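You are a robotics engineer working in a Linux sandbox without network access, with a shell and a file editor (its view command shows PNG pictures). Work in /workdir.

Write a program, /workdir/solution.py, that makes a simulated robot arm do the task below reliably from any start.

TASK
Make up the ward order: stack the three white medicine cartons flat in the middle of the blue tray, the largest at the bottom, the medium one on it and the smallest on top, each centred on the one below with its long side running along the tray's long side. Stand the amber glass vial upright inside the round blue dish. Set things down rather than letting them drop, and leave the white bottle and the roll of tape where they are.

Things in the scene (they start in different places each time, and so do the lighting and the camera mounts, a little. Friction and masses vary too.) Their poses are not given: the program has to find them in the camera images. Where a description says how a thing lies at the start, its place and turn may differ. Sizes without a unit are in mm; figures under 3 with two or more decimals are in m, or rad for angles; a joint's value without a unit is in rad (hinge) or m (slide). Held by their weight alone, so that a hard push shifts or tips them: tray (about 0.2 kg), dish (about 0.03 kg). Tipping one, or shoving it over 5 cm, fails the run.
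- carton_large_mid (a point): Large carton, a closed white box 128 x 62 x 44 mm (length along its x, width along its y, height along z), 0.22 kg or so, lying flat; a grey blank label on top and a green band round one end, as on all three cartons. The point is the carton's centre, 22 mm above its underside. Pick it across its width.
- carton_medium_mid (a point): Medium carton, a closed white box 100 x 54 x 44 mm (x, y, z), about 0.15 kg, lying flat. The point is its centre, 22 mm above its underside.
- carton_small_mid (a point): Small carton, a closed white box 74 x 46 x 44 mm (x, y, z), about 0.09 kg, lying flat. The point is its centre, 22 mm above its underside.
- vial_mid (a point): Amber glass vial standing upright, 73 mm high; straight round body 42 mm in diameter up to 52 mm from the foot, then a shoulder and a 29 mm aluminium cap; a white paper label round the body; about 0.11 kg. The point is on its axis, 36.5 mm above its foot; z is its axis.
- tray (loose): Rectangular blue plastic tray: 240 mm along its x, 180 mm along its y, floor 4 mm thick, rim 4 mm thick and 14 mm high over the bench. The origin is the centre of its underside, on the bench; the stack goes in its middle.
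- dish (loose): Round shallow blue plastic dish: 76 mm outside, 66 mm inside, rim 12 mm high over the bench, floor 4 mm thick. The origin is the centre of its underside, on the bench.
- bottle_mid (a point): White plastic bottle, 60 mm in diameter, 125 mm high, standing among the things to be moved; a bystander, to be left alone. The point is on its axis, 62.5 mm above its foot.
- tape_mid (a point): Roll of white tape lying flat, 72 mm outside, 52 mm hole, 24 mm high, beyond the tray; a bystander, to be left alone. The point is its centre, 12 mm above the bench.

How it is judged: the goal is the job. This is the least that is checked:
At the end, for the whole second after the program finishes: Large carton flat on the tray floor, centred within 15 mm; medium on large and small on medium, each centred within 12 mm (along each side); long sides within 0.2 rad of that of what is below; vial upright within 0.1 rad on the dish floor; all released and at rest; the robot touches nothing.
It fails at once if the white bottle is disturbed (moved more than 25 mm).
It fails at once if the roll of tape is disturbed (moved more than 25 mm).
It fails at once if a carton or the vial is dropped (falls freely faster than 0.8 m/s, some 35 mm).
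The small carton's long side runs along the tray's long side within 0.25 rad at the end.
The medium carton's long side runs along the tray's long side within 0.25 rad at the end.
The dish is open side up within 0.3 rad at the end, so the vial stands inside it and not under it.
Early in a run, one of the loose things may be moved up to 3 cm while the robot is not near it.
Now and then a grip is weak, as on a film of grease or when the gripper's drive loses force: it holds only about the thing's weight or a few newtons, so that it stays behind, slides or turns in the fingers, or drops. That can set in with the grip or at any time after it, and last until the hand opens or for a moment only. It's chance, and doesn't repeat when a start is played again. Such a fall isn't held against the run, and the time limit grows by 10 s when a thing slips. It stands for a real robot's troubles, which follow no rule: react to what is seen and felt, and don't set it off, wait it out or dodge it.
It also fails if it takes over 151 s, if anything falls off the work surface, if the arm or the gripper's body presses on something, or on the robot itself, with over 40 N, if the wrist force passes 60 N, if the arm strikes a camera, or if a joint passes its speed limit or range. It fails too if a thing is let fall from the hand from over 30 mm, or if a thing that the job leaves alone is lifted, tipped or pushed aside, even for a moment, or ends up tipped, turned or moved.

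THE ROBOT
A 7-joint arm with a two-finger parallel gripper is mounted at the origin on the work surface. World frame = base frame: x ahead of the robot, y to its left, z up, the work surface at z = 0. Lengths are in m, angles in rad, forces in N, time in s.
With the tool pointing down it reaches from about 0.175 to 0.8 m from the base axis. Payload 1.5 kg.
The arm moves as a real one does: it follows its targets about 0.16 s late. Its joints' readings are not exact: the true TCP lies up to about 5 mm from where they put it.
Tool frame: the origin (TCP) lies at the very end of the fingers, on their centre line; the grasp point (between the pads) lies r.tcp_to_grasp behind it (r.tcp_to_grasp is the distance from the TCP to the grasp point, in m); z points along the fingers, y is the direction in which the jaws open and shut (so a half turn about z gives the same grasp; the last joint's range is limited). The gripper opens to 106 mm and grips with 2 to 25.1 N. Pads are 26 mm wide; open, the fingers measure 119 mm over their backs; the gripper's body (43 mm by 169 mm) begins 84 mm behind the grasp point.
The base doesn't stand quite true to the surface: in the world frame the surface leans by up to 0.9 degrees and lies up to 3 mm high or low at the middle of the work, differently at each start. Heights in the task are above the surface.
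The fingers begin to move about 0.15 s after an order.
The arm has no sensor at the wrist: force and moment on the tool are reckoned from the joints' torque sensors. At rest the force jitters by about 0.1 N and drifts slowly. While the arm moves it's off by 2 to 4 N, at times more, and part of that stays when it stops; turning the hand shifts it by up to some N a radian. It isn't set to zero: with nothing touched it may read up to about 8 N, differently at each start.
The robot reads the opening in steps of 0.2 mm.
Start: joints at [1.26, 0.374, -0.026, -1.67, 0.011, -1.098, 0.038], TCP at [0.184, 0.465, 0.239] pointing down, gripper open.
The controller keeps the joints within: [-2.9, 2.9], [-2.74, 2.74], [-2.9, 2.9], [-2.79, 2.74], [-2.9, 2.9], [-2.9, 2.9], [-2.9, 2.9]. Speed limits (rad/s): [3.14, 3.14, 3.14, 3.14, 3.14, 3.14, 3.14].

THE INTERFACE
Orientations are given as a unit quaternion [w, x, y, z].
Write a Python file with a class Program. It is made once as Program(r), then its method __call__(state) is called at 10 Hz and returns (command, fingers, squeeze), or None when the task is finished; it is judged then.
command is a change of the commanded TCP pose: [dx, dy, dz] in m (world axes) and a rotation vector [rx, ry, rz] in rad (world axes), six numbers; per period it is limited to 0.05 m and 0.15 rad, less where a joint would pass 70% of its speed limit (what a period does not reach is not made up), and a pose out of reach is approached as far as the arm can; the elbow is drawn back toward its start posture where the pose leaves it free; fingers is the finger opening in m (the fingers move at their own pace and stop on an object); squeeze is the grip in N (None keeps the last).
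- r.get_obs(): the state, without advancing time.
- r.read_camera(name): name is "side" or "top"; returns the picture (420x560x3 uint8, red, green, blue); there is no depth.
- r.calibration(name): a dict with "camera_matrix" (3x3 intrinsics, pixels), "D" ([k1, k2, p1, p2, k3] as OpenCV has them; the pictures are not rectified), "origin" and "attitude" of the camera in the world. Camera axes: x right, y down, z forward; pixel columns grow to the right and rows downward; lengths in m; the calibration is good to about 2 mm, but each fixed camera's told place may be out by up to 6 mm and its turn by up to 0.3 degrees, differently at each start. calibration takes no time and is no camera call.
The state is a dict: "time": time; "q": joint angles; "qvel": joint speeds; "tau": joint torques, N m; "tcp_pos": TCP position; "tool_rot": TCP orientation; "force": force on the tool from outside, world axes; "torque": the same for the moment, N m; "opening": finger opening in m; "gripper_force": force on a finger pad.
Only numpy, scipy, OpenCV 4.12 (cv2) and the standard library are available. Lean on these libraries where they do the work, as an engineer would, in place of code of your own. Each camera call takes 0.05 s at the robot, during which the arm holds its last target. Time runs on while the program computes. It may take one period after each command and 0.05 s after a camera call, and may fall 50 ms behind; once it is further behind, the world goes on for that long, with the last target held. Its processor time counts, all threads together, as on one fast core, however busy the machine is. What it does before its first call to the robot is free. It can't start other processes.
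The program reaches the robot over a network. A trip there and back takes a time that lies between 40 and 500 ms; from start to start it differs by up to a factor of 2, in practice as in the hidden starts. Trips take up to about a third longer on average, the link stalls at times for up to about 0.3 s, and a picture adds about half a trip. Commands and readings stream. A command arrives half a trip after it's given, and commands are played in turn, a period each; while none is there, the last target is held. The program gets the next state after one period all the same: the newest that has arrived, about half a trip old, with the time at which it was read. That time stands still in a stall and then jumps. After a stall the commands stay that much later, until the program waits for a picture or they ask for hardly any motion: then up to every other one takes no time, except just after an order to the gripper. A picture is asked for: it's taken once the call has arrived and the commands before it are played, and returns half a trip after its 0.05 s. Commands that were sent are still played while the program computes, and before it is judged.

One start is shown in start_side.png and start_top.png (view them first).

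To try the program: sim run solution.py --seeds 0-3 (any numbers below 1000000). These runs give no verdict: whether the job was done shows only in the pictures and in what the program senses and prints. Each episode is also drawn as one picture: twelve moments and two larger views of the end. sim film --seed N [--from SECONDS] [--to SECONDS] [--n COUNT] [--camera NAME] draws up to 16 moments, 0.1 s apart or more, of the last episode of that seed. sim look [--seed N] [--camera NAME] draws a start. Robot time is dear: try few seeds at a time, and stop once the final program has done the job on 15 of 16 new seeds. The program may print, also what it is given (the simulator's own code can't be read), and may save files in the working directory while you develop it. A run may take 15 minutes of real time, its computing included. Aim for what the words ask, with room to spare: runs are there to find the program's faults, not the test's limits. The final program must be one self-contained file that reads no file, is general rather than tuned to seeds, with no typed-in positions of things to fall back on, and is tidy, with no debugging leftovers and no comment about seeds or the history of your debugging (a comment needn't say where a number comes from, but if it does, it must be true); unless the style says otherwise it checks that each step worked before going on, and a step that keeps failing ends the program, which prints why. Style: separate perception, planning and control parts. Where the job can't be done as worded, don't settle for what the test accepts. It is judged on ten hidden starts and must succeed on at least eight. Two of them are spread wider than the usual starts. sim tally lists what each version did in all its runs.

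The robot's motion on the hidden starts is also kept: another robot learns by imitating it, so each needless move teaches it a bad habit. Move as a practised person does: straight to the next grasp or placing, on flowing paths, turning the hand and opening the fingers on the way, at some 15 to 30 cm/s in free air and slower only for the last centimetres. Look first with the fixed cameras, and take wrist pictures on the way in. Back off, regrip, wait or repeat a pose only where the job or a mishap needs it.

View /workdir/start_side.png

View /workdir/start_top.png

```bash
cd /workdir; ls -la; sim --help; sim run --help; sim look --help; sim film --help; nproc; python3 -c "import cv2,scipy,numpy,sys;print(cv2.__version__,scipy.__version__,numpy.__version__,sys.version)"
```

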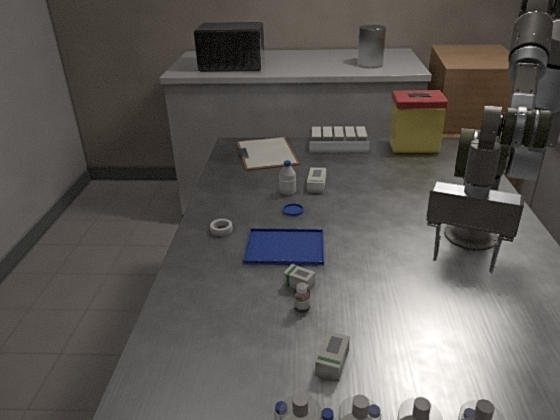

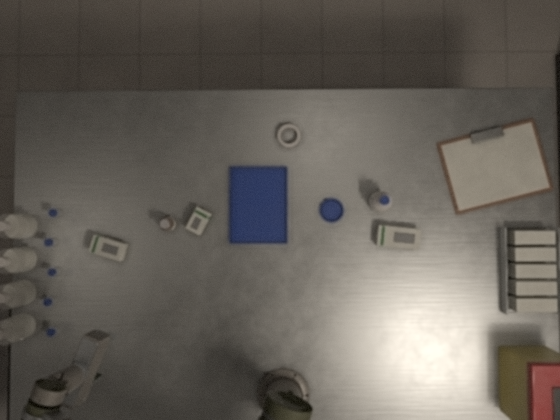

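```text
total 580
drwxr-xr-x  3 agent agent   4096 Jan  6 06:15 .
drwxr-xr-x 23 root  root    4096 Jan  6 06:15 ..
drwxr-xr-x  2 agent agent   4096 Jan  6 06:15 pics
-rw-r--r--  1 agent agent 309854 Jan  1  1970 start_side.png
-rw-r--r--  1 agent agent 269961 Jan  1  1970 start_top.png
usage: sim [-h] {run,look,film,tally} ...

positional arguments:
  {run,look,film,tally}

options:
  -h, --help            show this help message and exit
usage: sim run [-h] [--seeds SEEDS] [--film] program

positional arguments:
  program

options:
  -h, --help     show this help message and exit
  --seeds SEEDS
  --film
usage: sim look [-h] [--seed SEED] [--camera CAMERA]

options:
  -h, --help       show this help message and exit
  --seed SEED
  --camera CAMERA
usage: sim film [-h] [--seed SEED] [--from START] [--to STOP] [--n N]
                [--camera CAMERA]

options:
  -h, --help       show this help message and exit
  --seed SEED
  --from START
  --to STOP
  --n N
  --camera CAMERA
4
4.12.0 1.16.1 2.3.5 3.13.15 (main, Aug  5 2026, 12:25:43) [GCC 15.3.0]
```

```bash
cd /workdir; mkdir -p data; cat > grab.py <<'E'
import numpy as np, cv2, pickle, time, os
class Program:
    def __init__(s,r):
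        s.r=r
        d={'cal':{n:r.calibration(n) for n in('top','side')},'obs':r.get_obs()}
        print(d, r.tcp_to_grasp, [a for a in dir(r) if a[0]!='_'])
        d['img']={n:[] for n in ('top','side')}
        for i in range(2):
          for n in ('top','side'):
            d['img'][n].append(r.read_camera(n)); print(r.get_obs()['time'])
        k=len(os.listdir('data'))
        pickle.dump(d,open('data/g%d_%d.pkl'%(int(time.time()*1000)%10**8,k),'wb'))
    def __call__(s,st): return None
E
time sim run grab.py --seeds 0-1; ls data pics; sim look --seed 2; ls pics
```

```text
seed 0: ran (1.95 s)
  peaks (forces smoothed over 0.04 s; joint_speed as a share of its limit): {'wrist_N': 0.1, 'joint_speed': 0.0}
  printed:
    {'cal': {'top': {'camera_matrix': array([[511.23564387,   0.        , 283.77285064],
           [  0.        , 511.23564387, 201.21533846],
           [  0.        ,   0.        ,   1.        ]]), 'D': array([-0.00076751,  0.        ,  0.        ,  0.        ,  0.        ]), 'origin': array([ 0.5151018 , -0.02636272,  1.59877648]), 'attitude': array([ 0.02495222, -0.70405857,  0.70941924, -0.02008101])}, 'side': {'camera_matrix': array([[491.13677268,   0.        , 278.61789083],
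           [  0.        , 491.13677268, 208.26501536],
           [  0.        ,   0.        ,   1.        ]]), 'D': array([0.03521295, 0.        , 0.        , 0.        , 0.        ]), 'origin': array([0.51158226, 1.33603225, 0.84204284]), 'attitude': array([ 0.01385191, -0.04129393,  0.86426561, -0.50114658])}}, 'obs': {'time': 0.0, 'q': array([ 1.26035166,  0.38085205, -0.0252142 , -1.66962318,  0.01270115,
           -1.09829583,  0.03780701]), 'qvel': array([-0.0060345 ,  0.00023693, -0.00437898, -0.00095348,  0.00122797,
            0.00574471,  0.0005729 ]), 'tau': array([  0.48784857, -25.44871539,  -1.46682182,  10.32039489,
            -0.37073983,  -0.78736425,  -0.11562004]), 'tcp_pos': array([0.18333341, 0.46484938, 0.23485951]), 'tool_rot': array([ 0.00132454,  0.82722182,  0.56186364, -0.00339993]), 'force': array([ 1.87059699,  2.21444978, -3.62111857]), 'torque': array([ 0.27645914, -0.46595664, -0.14367971]), 'gripper_force': 0.0, 'opening': 0.10595199999999999}} 0.0115 ['MotionError', 'calibration', 'get_obs', 'read_camera', 'tcp_to_grasp']
    0.125
    0.2667
    0.4583
    0.6083
seed 1: ran (2.02 s)
  peaks (forces smoothed over 0.04 s; joint_speed as a share of its limit): {'wrist_N': 0.22, 'joint_speed': 0.0}
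  printed:
    {'cal': {'top': {'camera_matrix': array([[511.23564387,   0.        , 283.77285064],
           [  0.        , 511.23564387, 201.21533846],
           [  0.        ,   0.        ,   1.        ]]), 'D': array([-0.00076751,  0.        ,  0.        ,  0.        ,  0.        ]), 'origin': array([ 5.17282483e-01, -1.11129742e-03,  1.61834715e+00]), 'attitude': array([ 0.02132752, -0.6996069 ,  0.71392341, -0.0202157 ])}, 'side': {'camera_matrix': array([[491.13677268,   0.        , 278.61789083],
           [  0.        , 491.13677268, 208.26501536],
           [  0.        ,   0.        ,   1.        ]]), 'D': array([0.03521295, 0.        , 0.        , 0.        , 0.        ]), 'origin': array([0.52139841, 1.35803715, 0.84238979]), 'attitude': array([ 0.01825197, -0.0247778 ,  0.8641532 , -0.50228693])}}, 'obs': {'time': 0.0, 'q': array([ 1.26055034,  0.38067378, -0.02512961, -1.6766449 ,  0.0127547 ,
           -1.09850135,  0.03780009]), 'qvel': array([-0.00504501,  0.00863446,  0.00485287, -0.00451785,  0.00443175,
           -0.00056048,  0.00156609]), 'tau': array([  0.36027158, -23.57992489,  -0.942811  ,  10.56065467,
            -0.69341516,   0.59632355,  -0.12889223]), 'tcp_pos': array([0.18207245, 0.46162088, 0.23265042]), 'tool_rot': array([ 0.00339716,  0.82715373,  0.56193068, -0.00625108]), 'force': array([-0.05172264, -3.09561795, -0.96031768]), 'torque': array([-0.1437003 ,  0.04137051, -0.15132465]), 'gripper_force': 0.0, 'opening': 0.10595199999999999}} 0.0115 ['MotionError', 'calibration', 'get_obs', 'read_camera', 'tcp_to_grasp']
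    0.1333
    0.325
    0.5167
    0.675
2 run
data:
g16174956_0.pkl
g16175163_1.pkl

pics:
picture: /workdir/pics/look_1.png
look_1.png

real	0m12.598s
user	0m0.023s
sys	0m0.007s
```

```bash
cd /workdir; sim run grab.py --seeds 2-11 | grep ran; ls data data/run pics; cat > v.py <<'E'
import pickle,glob,cv2,numpy as np
fs=sorted(glob.glob('data/g*.pkl'));print(fs)
for n in('top','side'):
    ims=[pickle.load(open(f,'rb'))['img'][n][0][...,::-1] for f in fs]
    cv2.imwrite(f'pics/all_{n}.png',np.vstack([np.hstack(ims[i:i+3]) for i in range(0,12,3)]))
E
python3 v.py
```

View /workdir/pics/all_top.png

View /workdir/pics/all_side.png

```text
seed 2: ran (2.05 s)
seed 3: ran (1.87 s)
seed 4: ran (1.81 s)
seed 5: ran (2.17 s)
seed 6: ran (1.87 s)
seed 7: ran (1.88 s)
seed 8: ran (1.86 s)
seed 9: ran (2.02 s)
seed 10: ran (2.0 s)
seed 11: ran (1.78 s)
data:
g16174956_0.pkl
g16175163_1.pkl
g16192130_2.pkl
g16192831_3.pkl
g16193381_4.pkl
g16193545_5.pkl
g16195964_6.pkl
g16196701_7.pkl
g16197619_8.pkl
g16197841_9.pkl
g16199078_10.pkl
g16199601_11.pkl

pics:
look_1.png
['data/g16174956_0.pkl', 'data/g16175163_1.pkl', 'data/g16192130_2.pkl', 'data/g16192831_3.pkl', 'data/g16193381_4.pkl', 'data/g16193545_5.pkl', 'data/g16195964_6.pkl', 'data/g16196701_7.pkl', 'data/g16197619_8.pkl', 'data/g16197841_9.pkl', 'data/g16199078_10.pkl', 'data/g16199601_11.pkl']
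ls: cannot access 'data/run': No such file or directory
```

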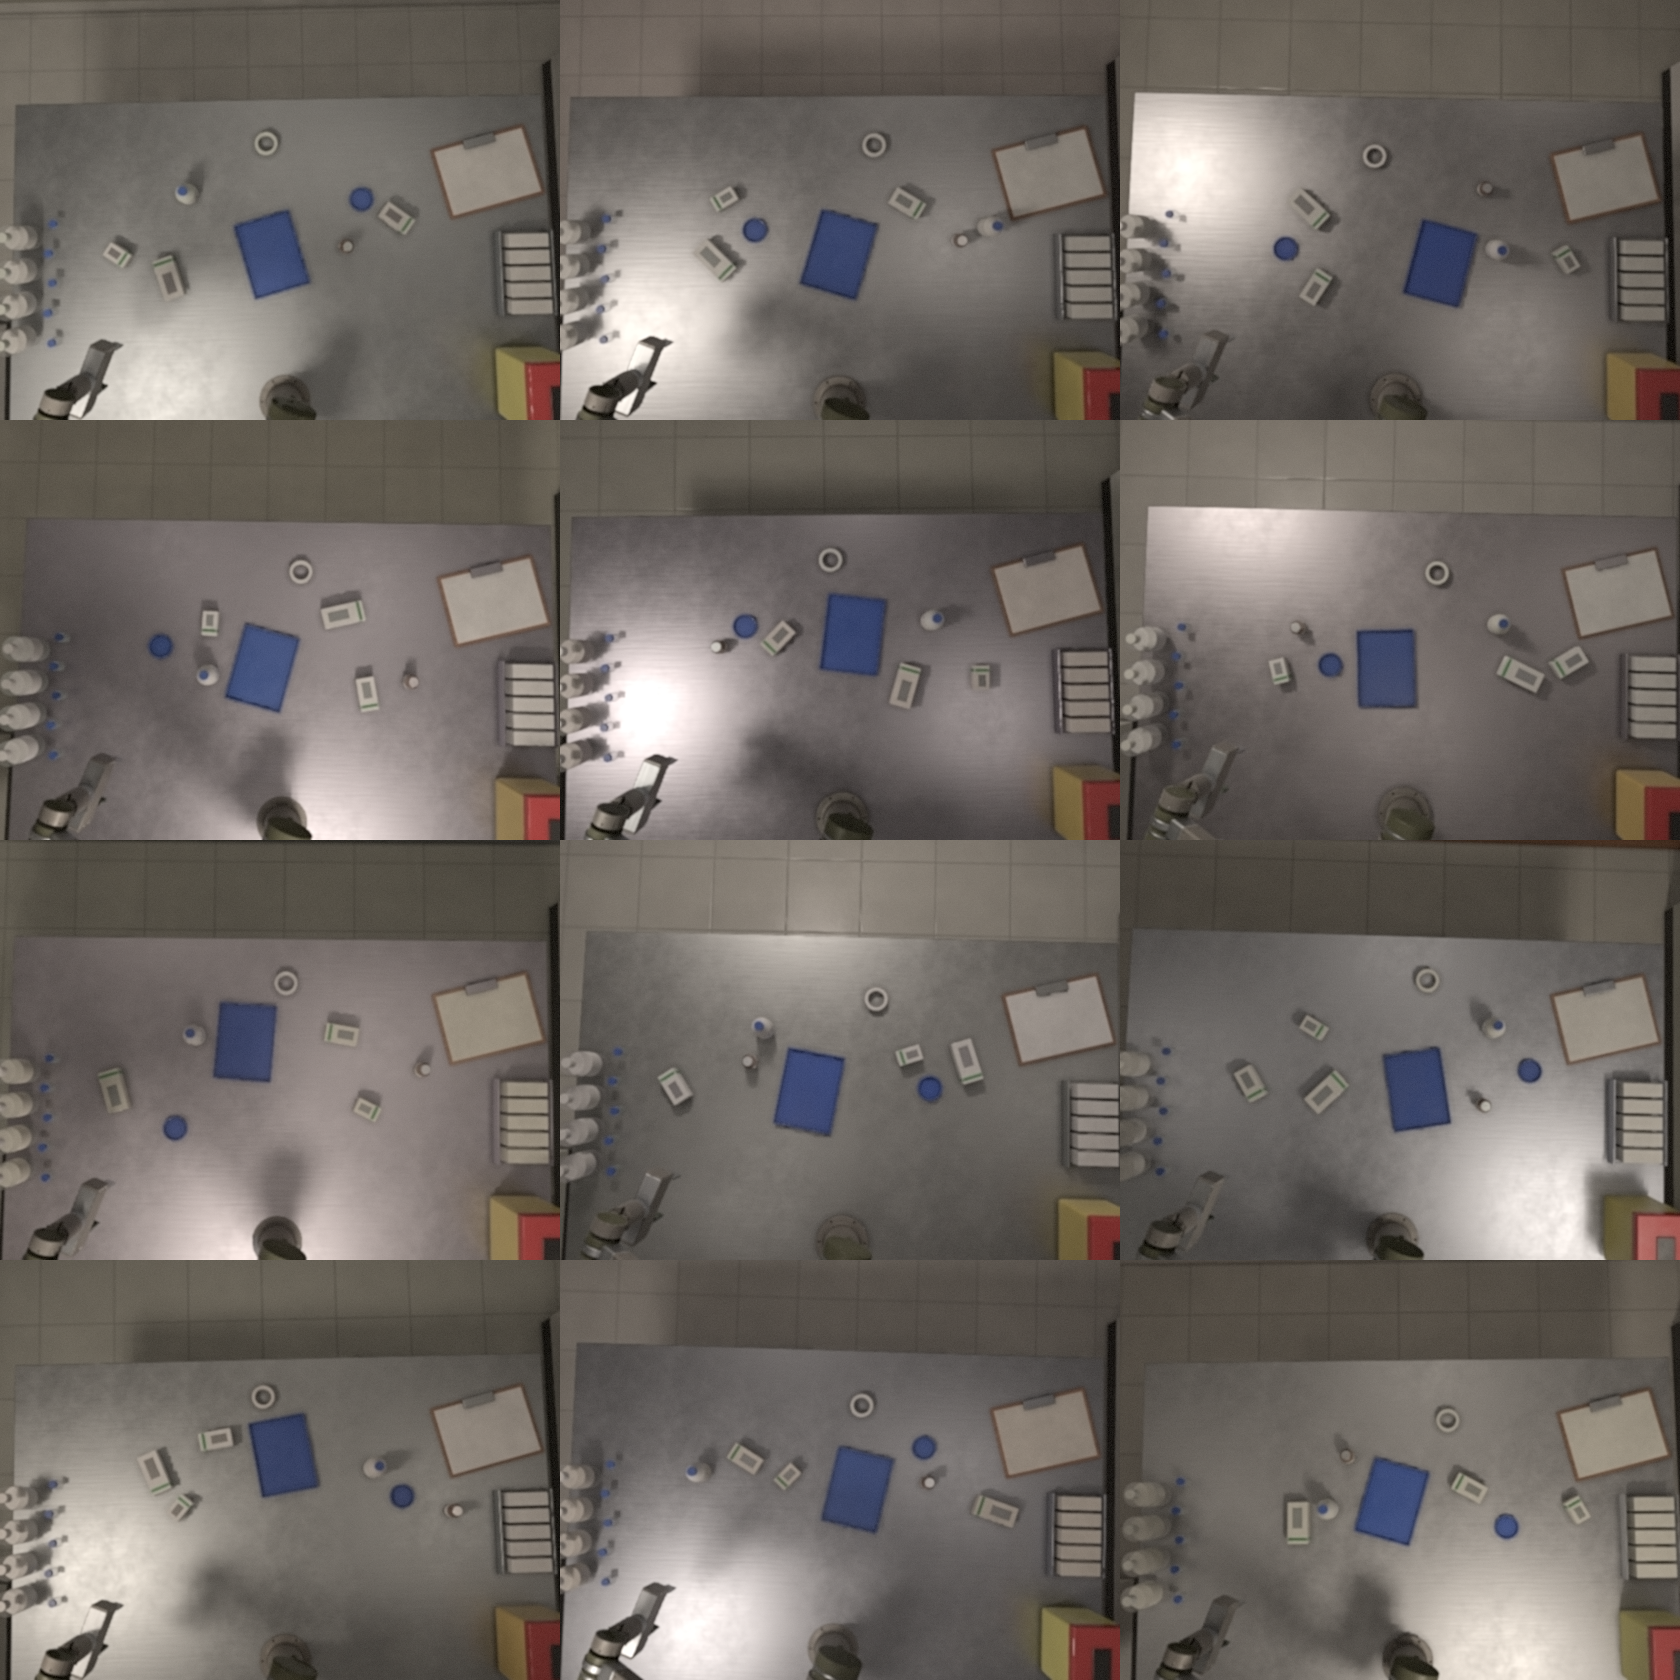

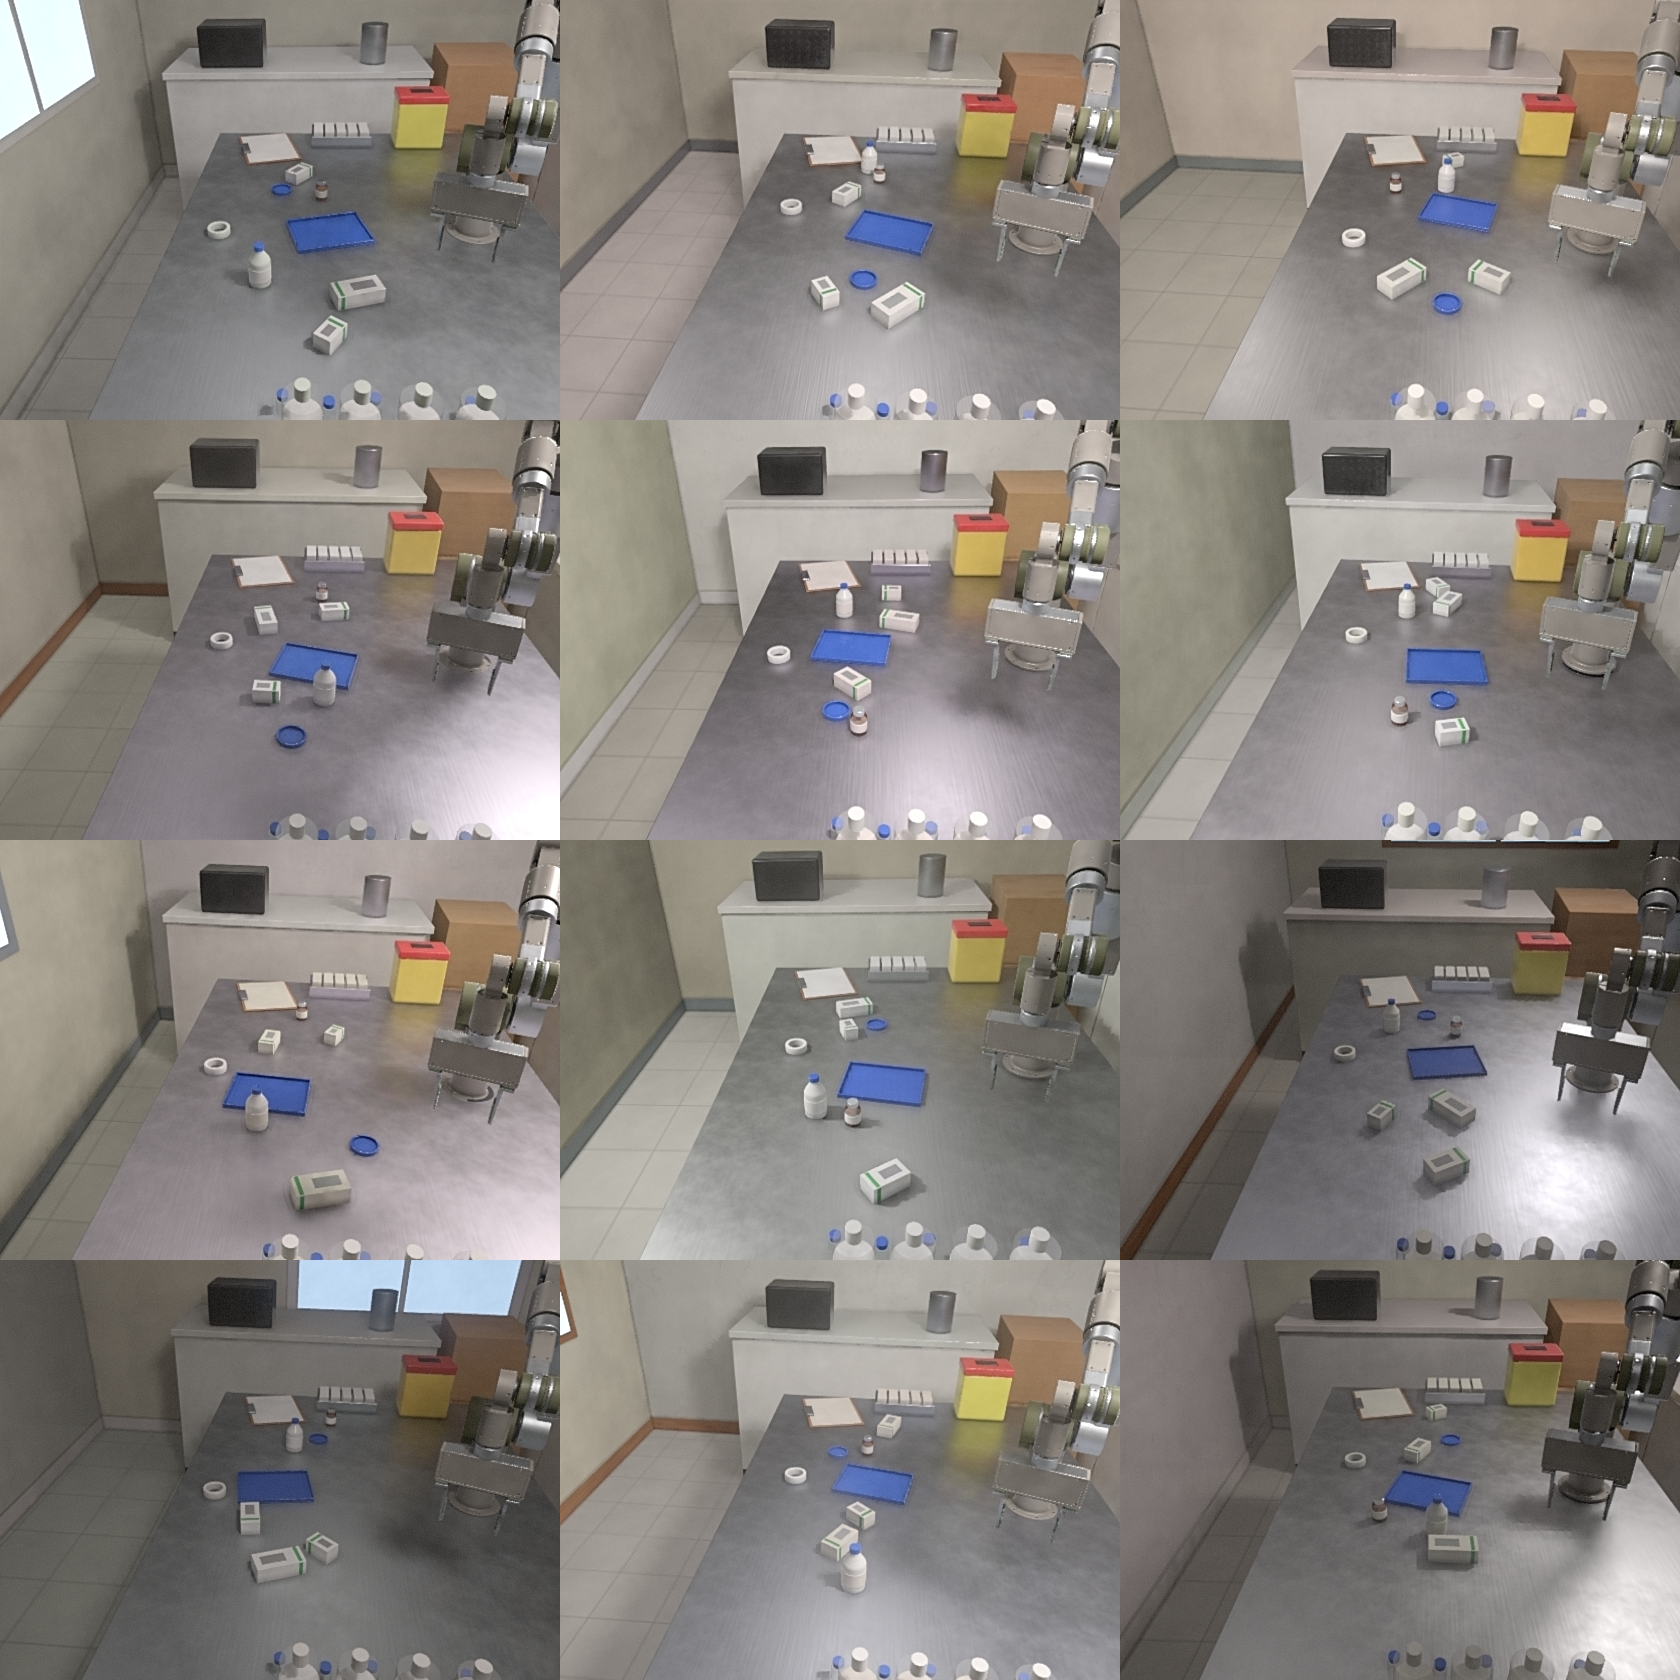

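```bash
cd /workdir; cat > v2.py <<'E'
import pickle,glob,cv2,numpy as np
fs=sorted(glob.glob('data/g*.pkl'))
D=[pickle.load(open(f,'rb')) for f in fs]
ims=[cv2.resize(D[i]['img']['top'][0][120:320,80:480,::-1],None,fx=4,fy=4,interpolation=cv2.INTER_CUBIC) for i in (1,9)]
cv2.imwrite('pics/z1.png',np.vstack(ims))
ims=[cv2.resize(D[i]['img']['side'][0][130:380,200:400,::-1],None,fx=4,fy=4,interpolation=cv2.INTER_CUBIC) for i in (0,8)]
cv2.imwrite('pics/z2.png',np.hstack(ims))
for d in D:
  print([ (d['img'][n][0].astype(float)-d['img'][n][1]).std((0,1)).round(1) for n in('top','side')], d['cal']['top']['origin'].round(3),d['obs']['tcp_pos'].round(4))
E
python3 v2.py
```

View /workdir/pics/z1.png

View /workdir/pics/z2.png

```text
[array([2.2, 2.2, 2.2]), array([2.6, 2.6, 2.6])] [ 5.170e-01 -1.000e-03  1.618e+00] [0.1821 0.4616 0.2327]
[array([2.3, 2.3, 2.3]), array([2.3, 2.3, 2.3])] [ 0.515 -0.026  1.599] [0.1833 0.4648 0.2349]
[array([2.4, 2.4, 2.4]), array([2.2, 2.2, 2.2])] [ 0.504 -0.002  1.622] [0.1823 0.4616 0.2326]
[array([2.2, 2.2, 2.2]), array([2.5, 2.5, 2.5])] [ 0.513 -0.011  1.625] [0.1822 0.4619 0.236 ]
[array([2.4, 2.4, 2.4]), array([2.1, 2.1, 2.1])] [ 0.508 -0.011  1.608] [0.1834 0.4652 0.2383]
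[array([2.3, 2.3, 2.3]), array([2.4, 2.4, 2.4])] [ 0.497 -0.009  1.62 ] [0.1824 0.4616 0.2326]
[array([2.3, 2.3, 2.3]), array([2.3, 2.3, 2.3])] [ 0.552 -0.021  1.614] [0.1822 0.462  0.236 ]
[array([2.2, 2.2, 2.2]), array([2.4, 2.4, 2.4])] [ 0.483 -0.031  1.602] [0.1823 0.4617 0.2326]
[array([2.4, 2.4, 2.4]), array([2.9, 2.9, 2.9])] [0.538 0.008 1.613] [0.1833 0.4648 0.2349]
[array([2.3, 2.3, 2.3]), array([3.1, 3.1, 3.1])] [0.524 0.006 1.622] [0.1821 0.4616 0.2327]
[array([2.4, 2.4, 2.4]), array([2.4, 2.4, 2.4])] [ 0.551 -0.021  1.63 ] [0.1821 0.4617 0.2326]
[array([2.3, 2.3, 2.3]), array([2.9, 2.9, 2.9])] [ 0.495 -0.003  1.625] [0.1835 0.465  0.2383]
```

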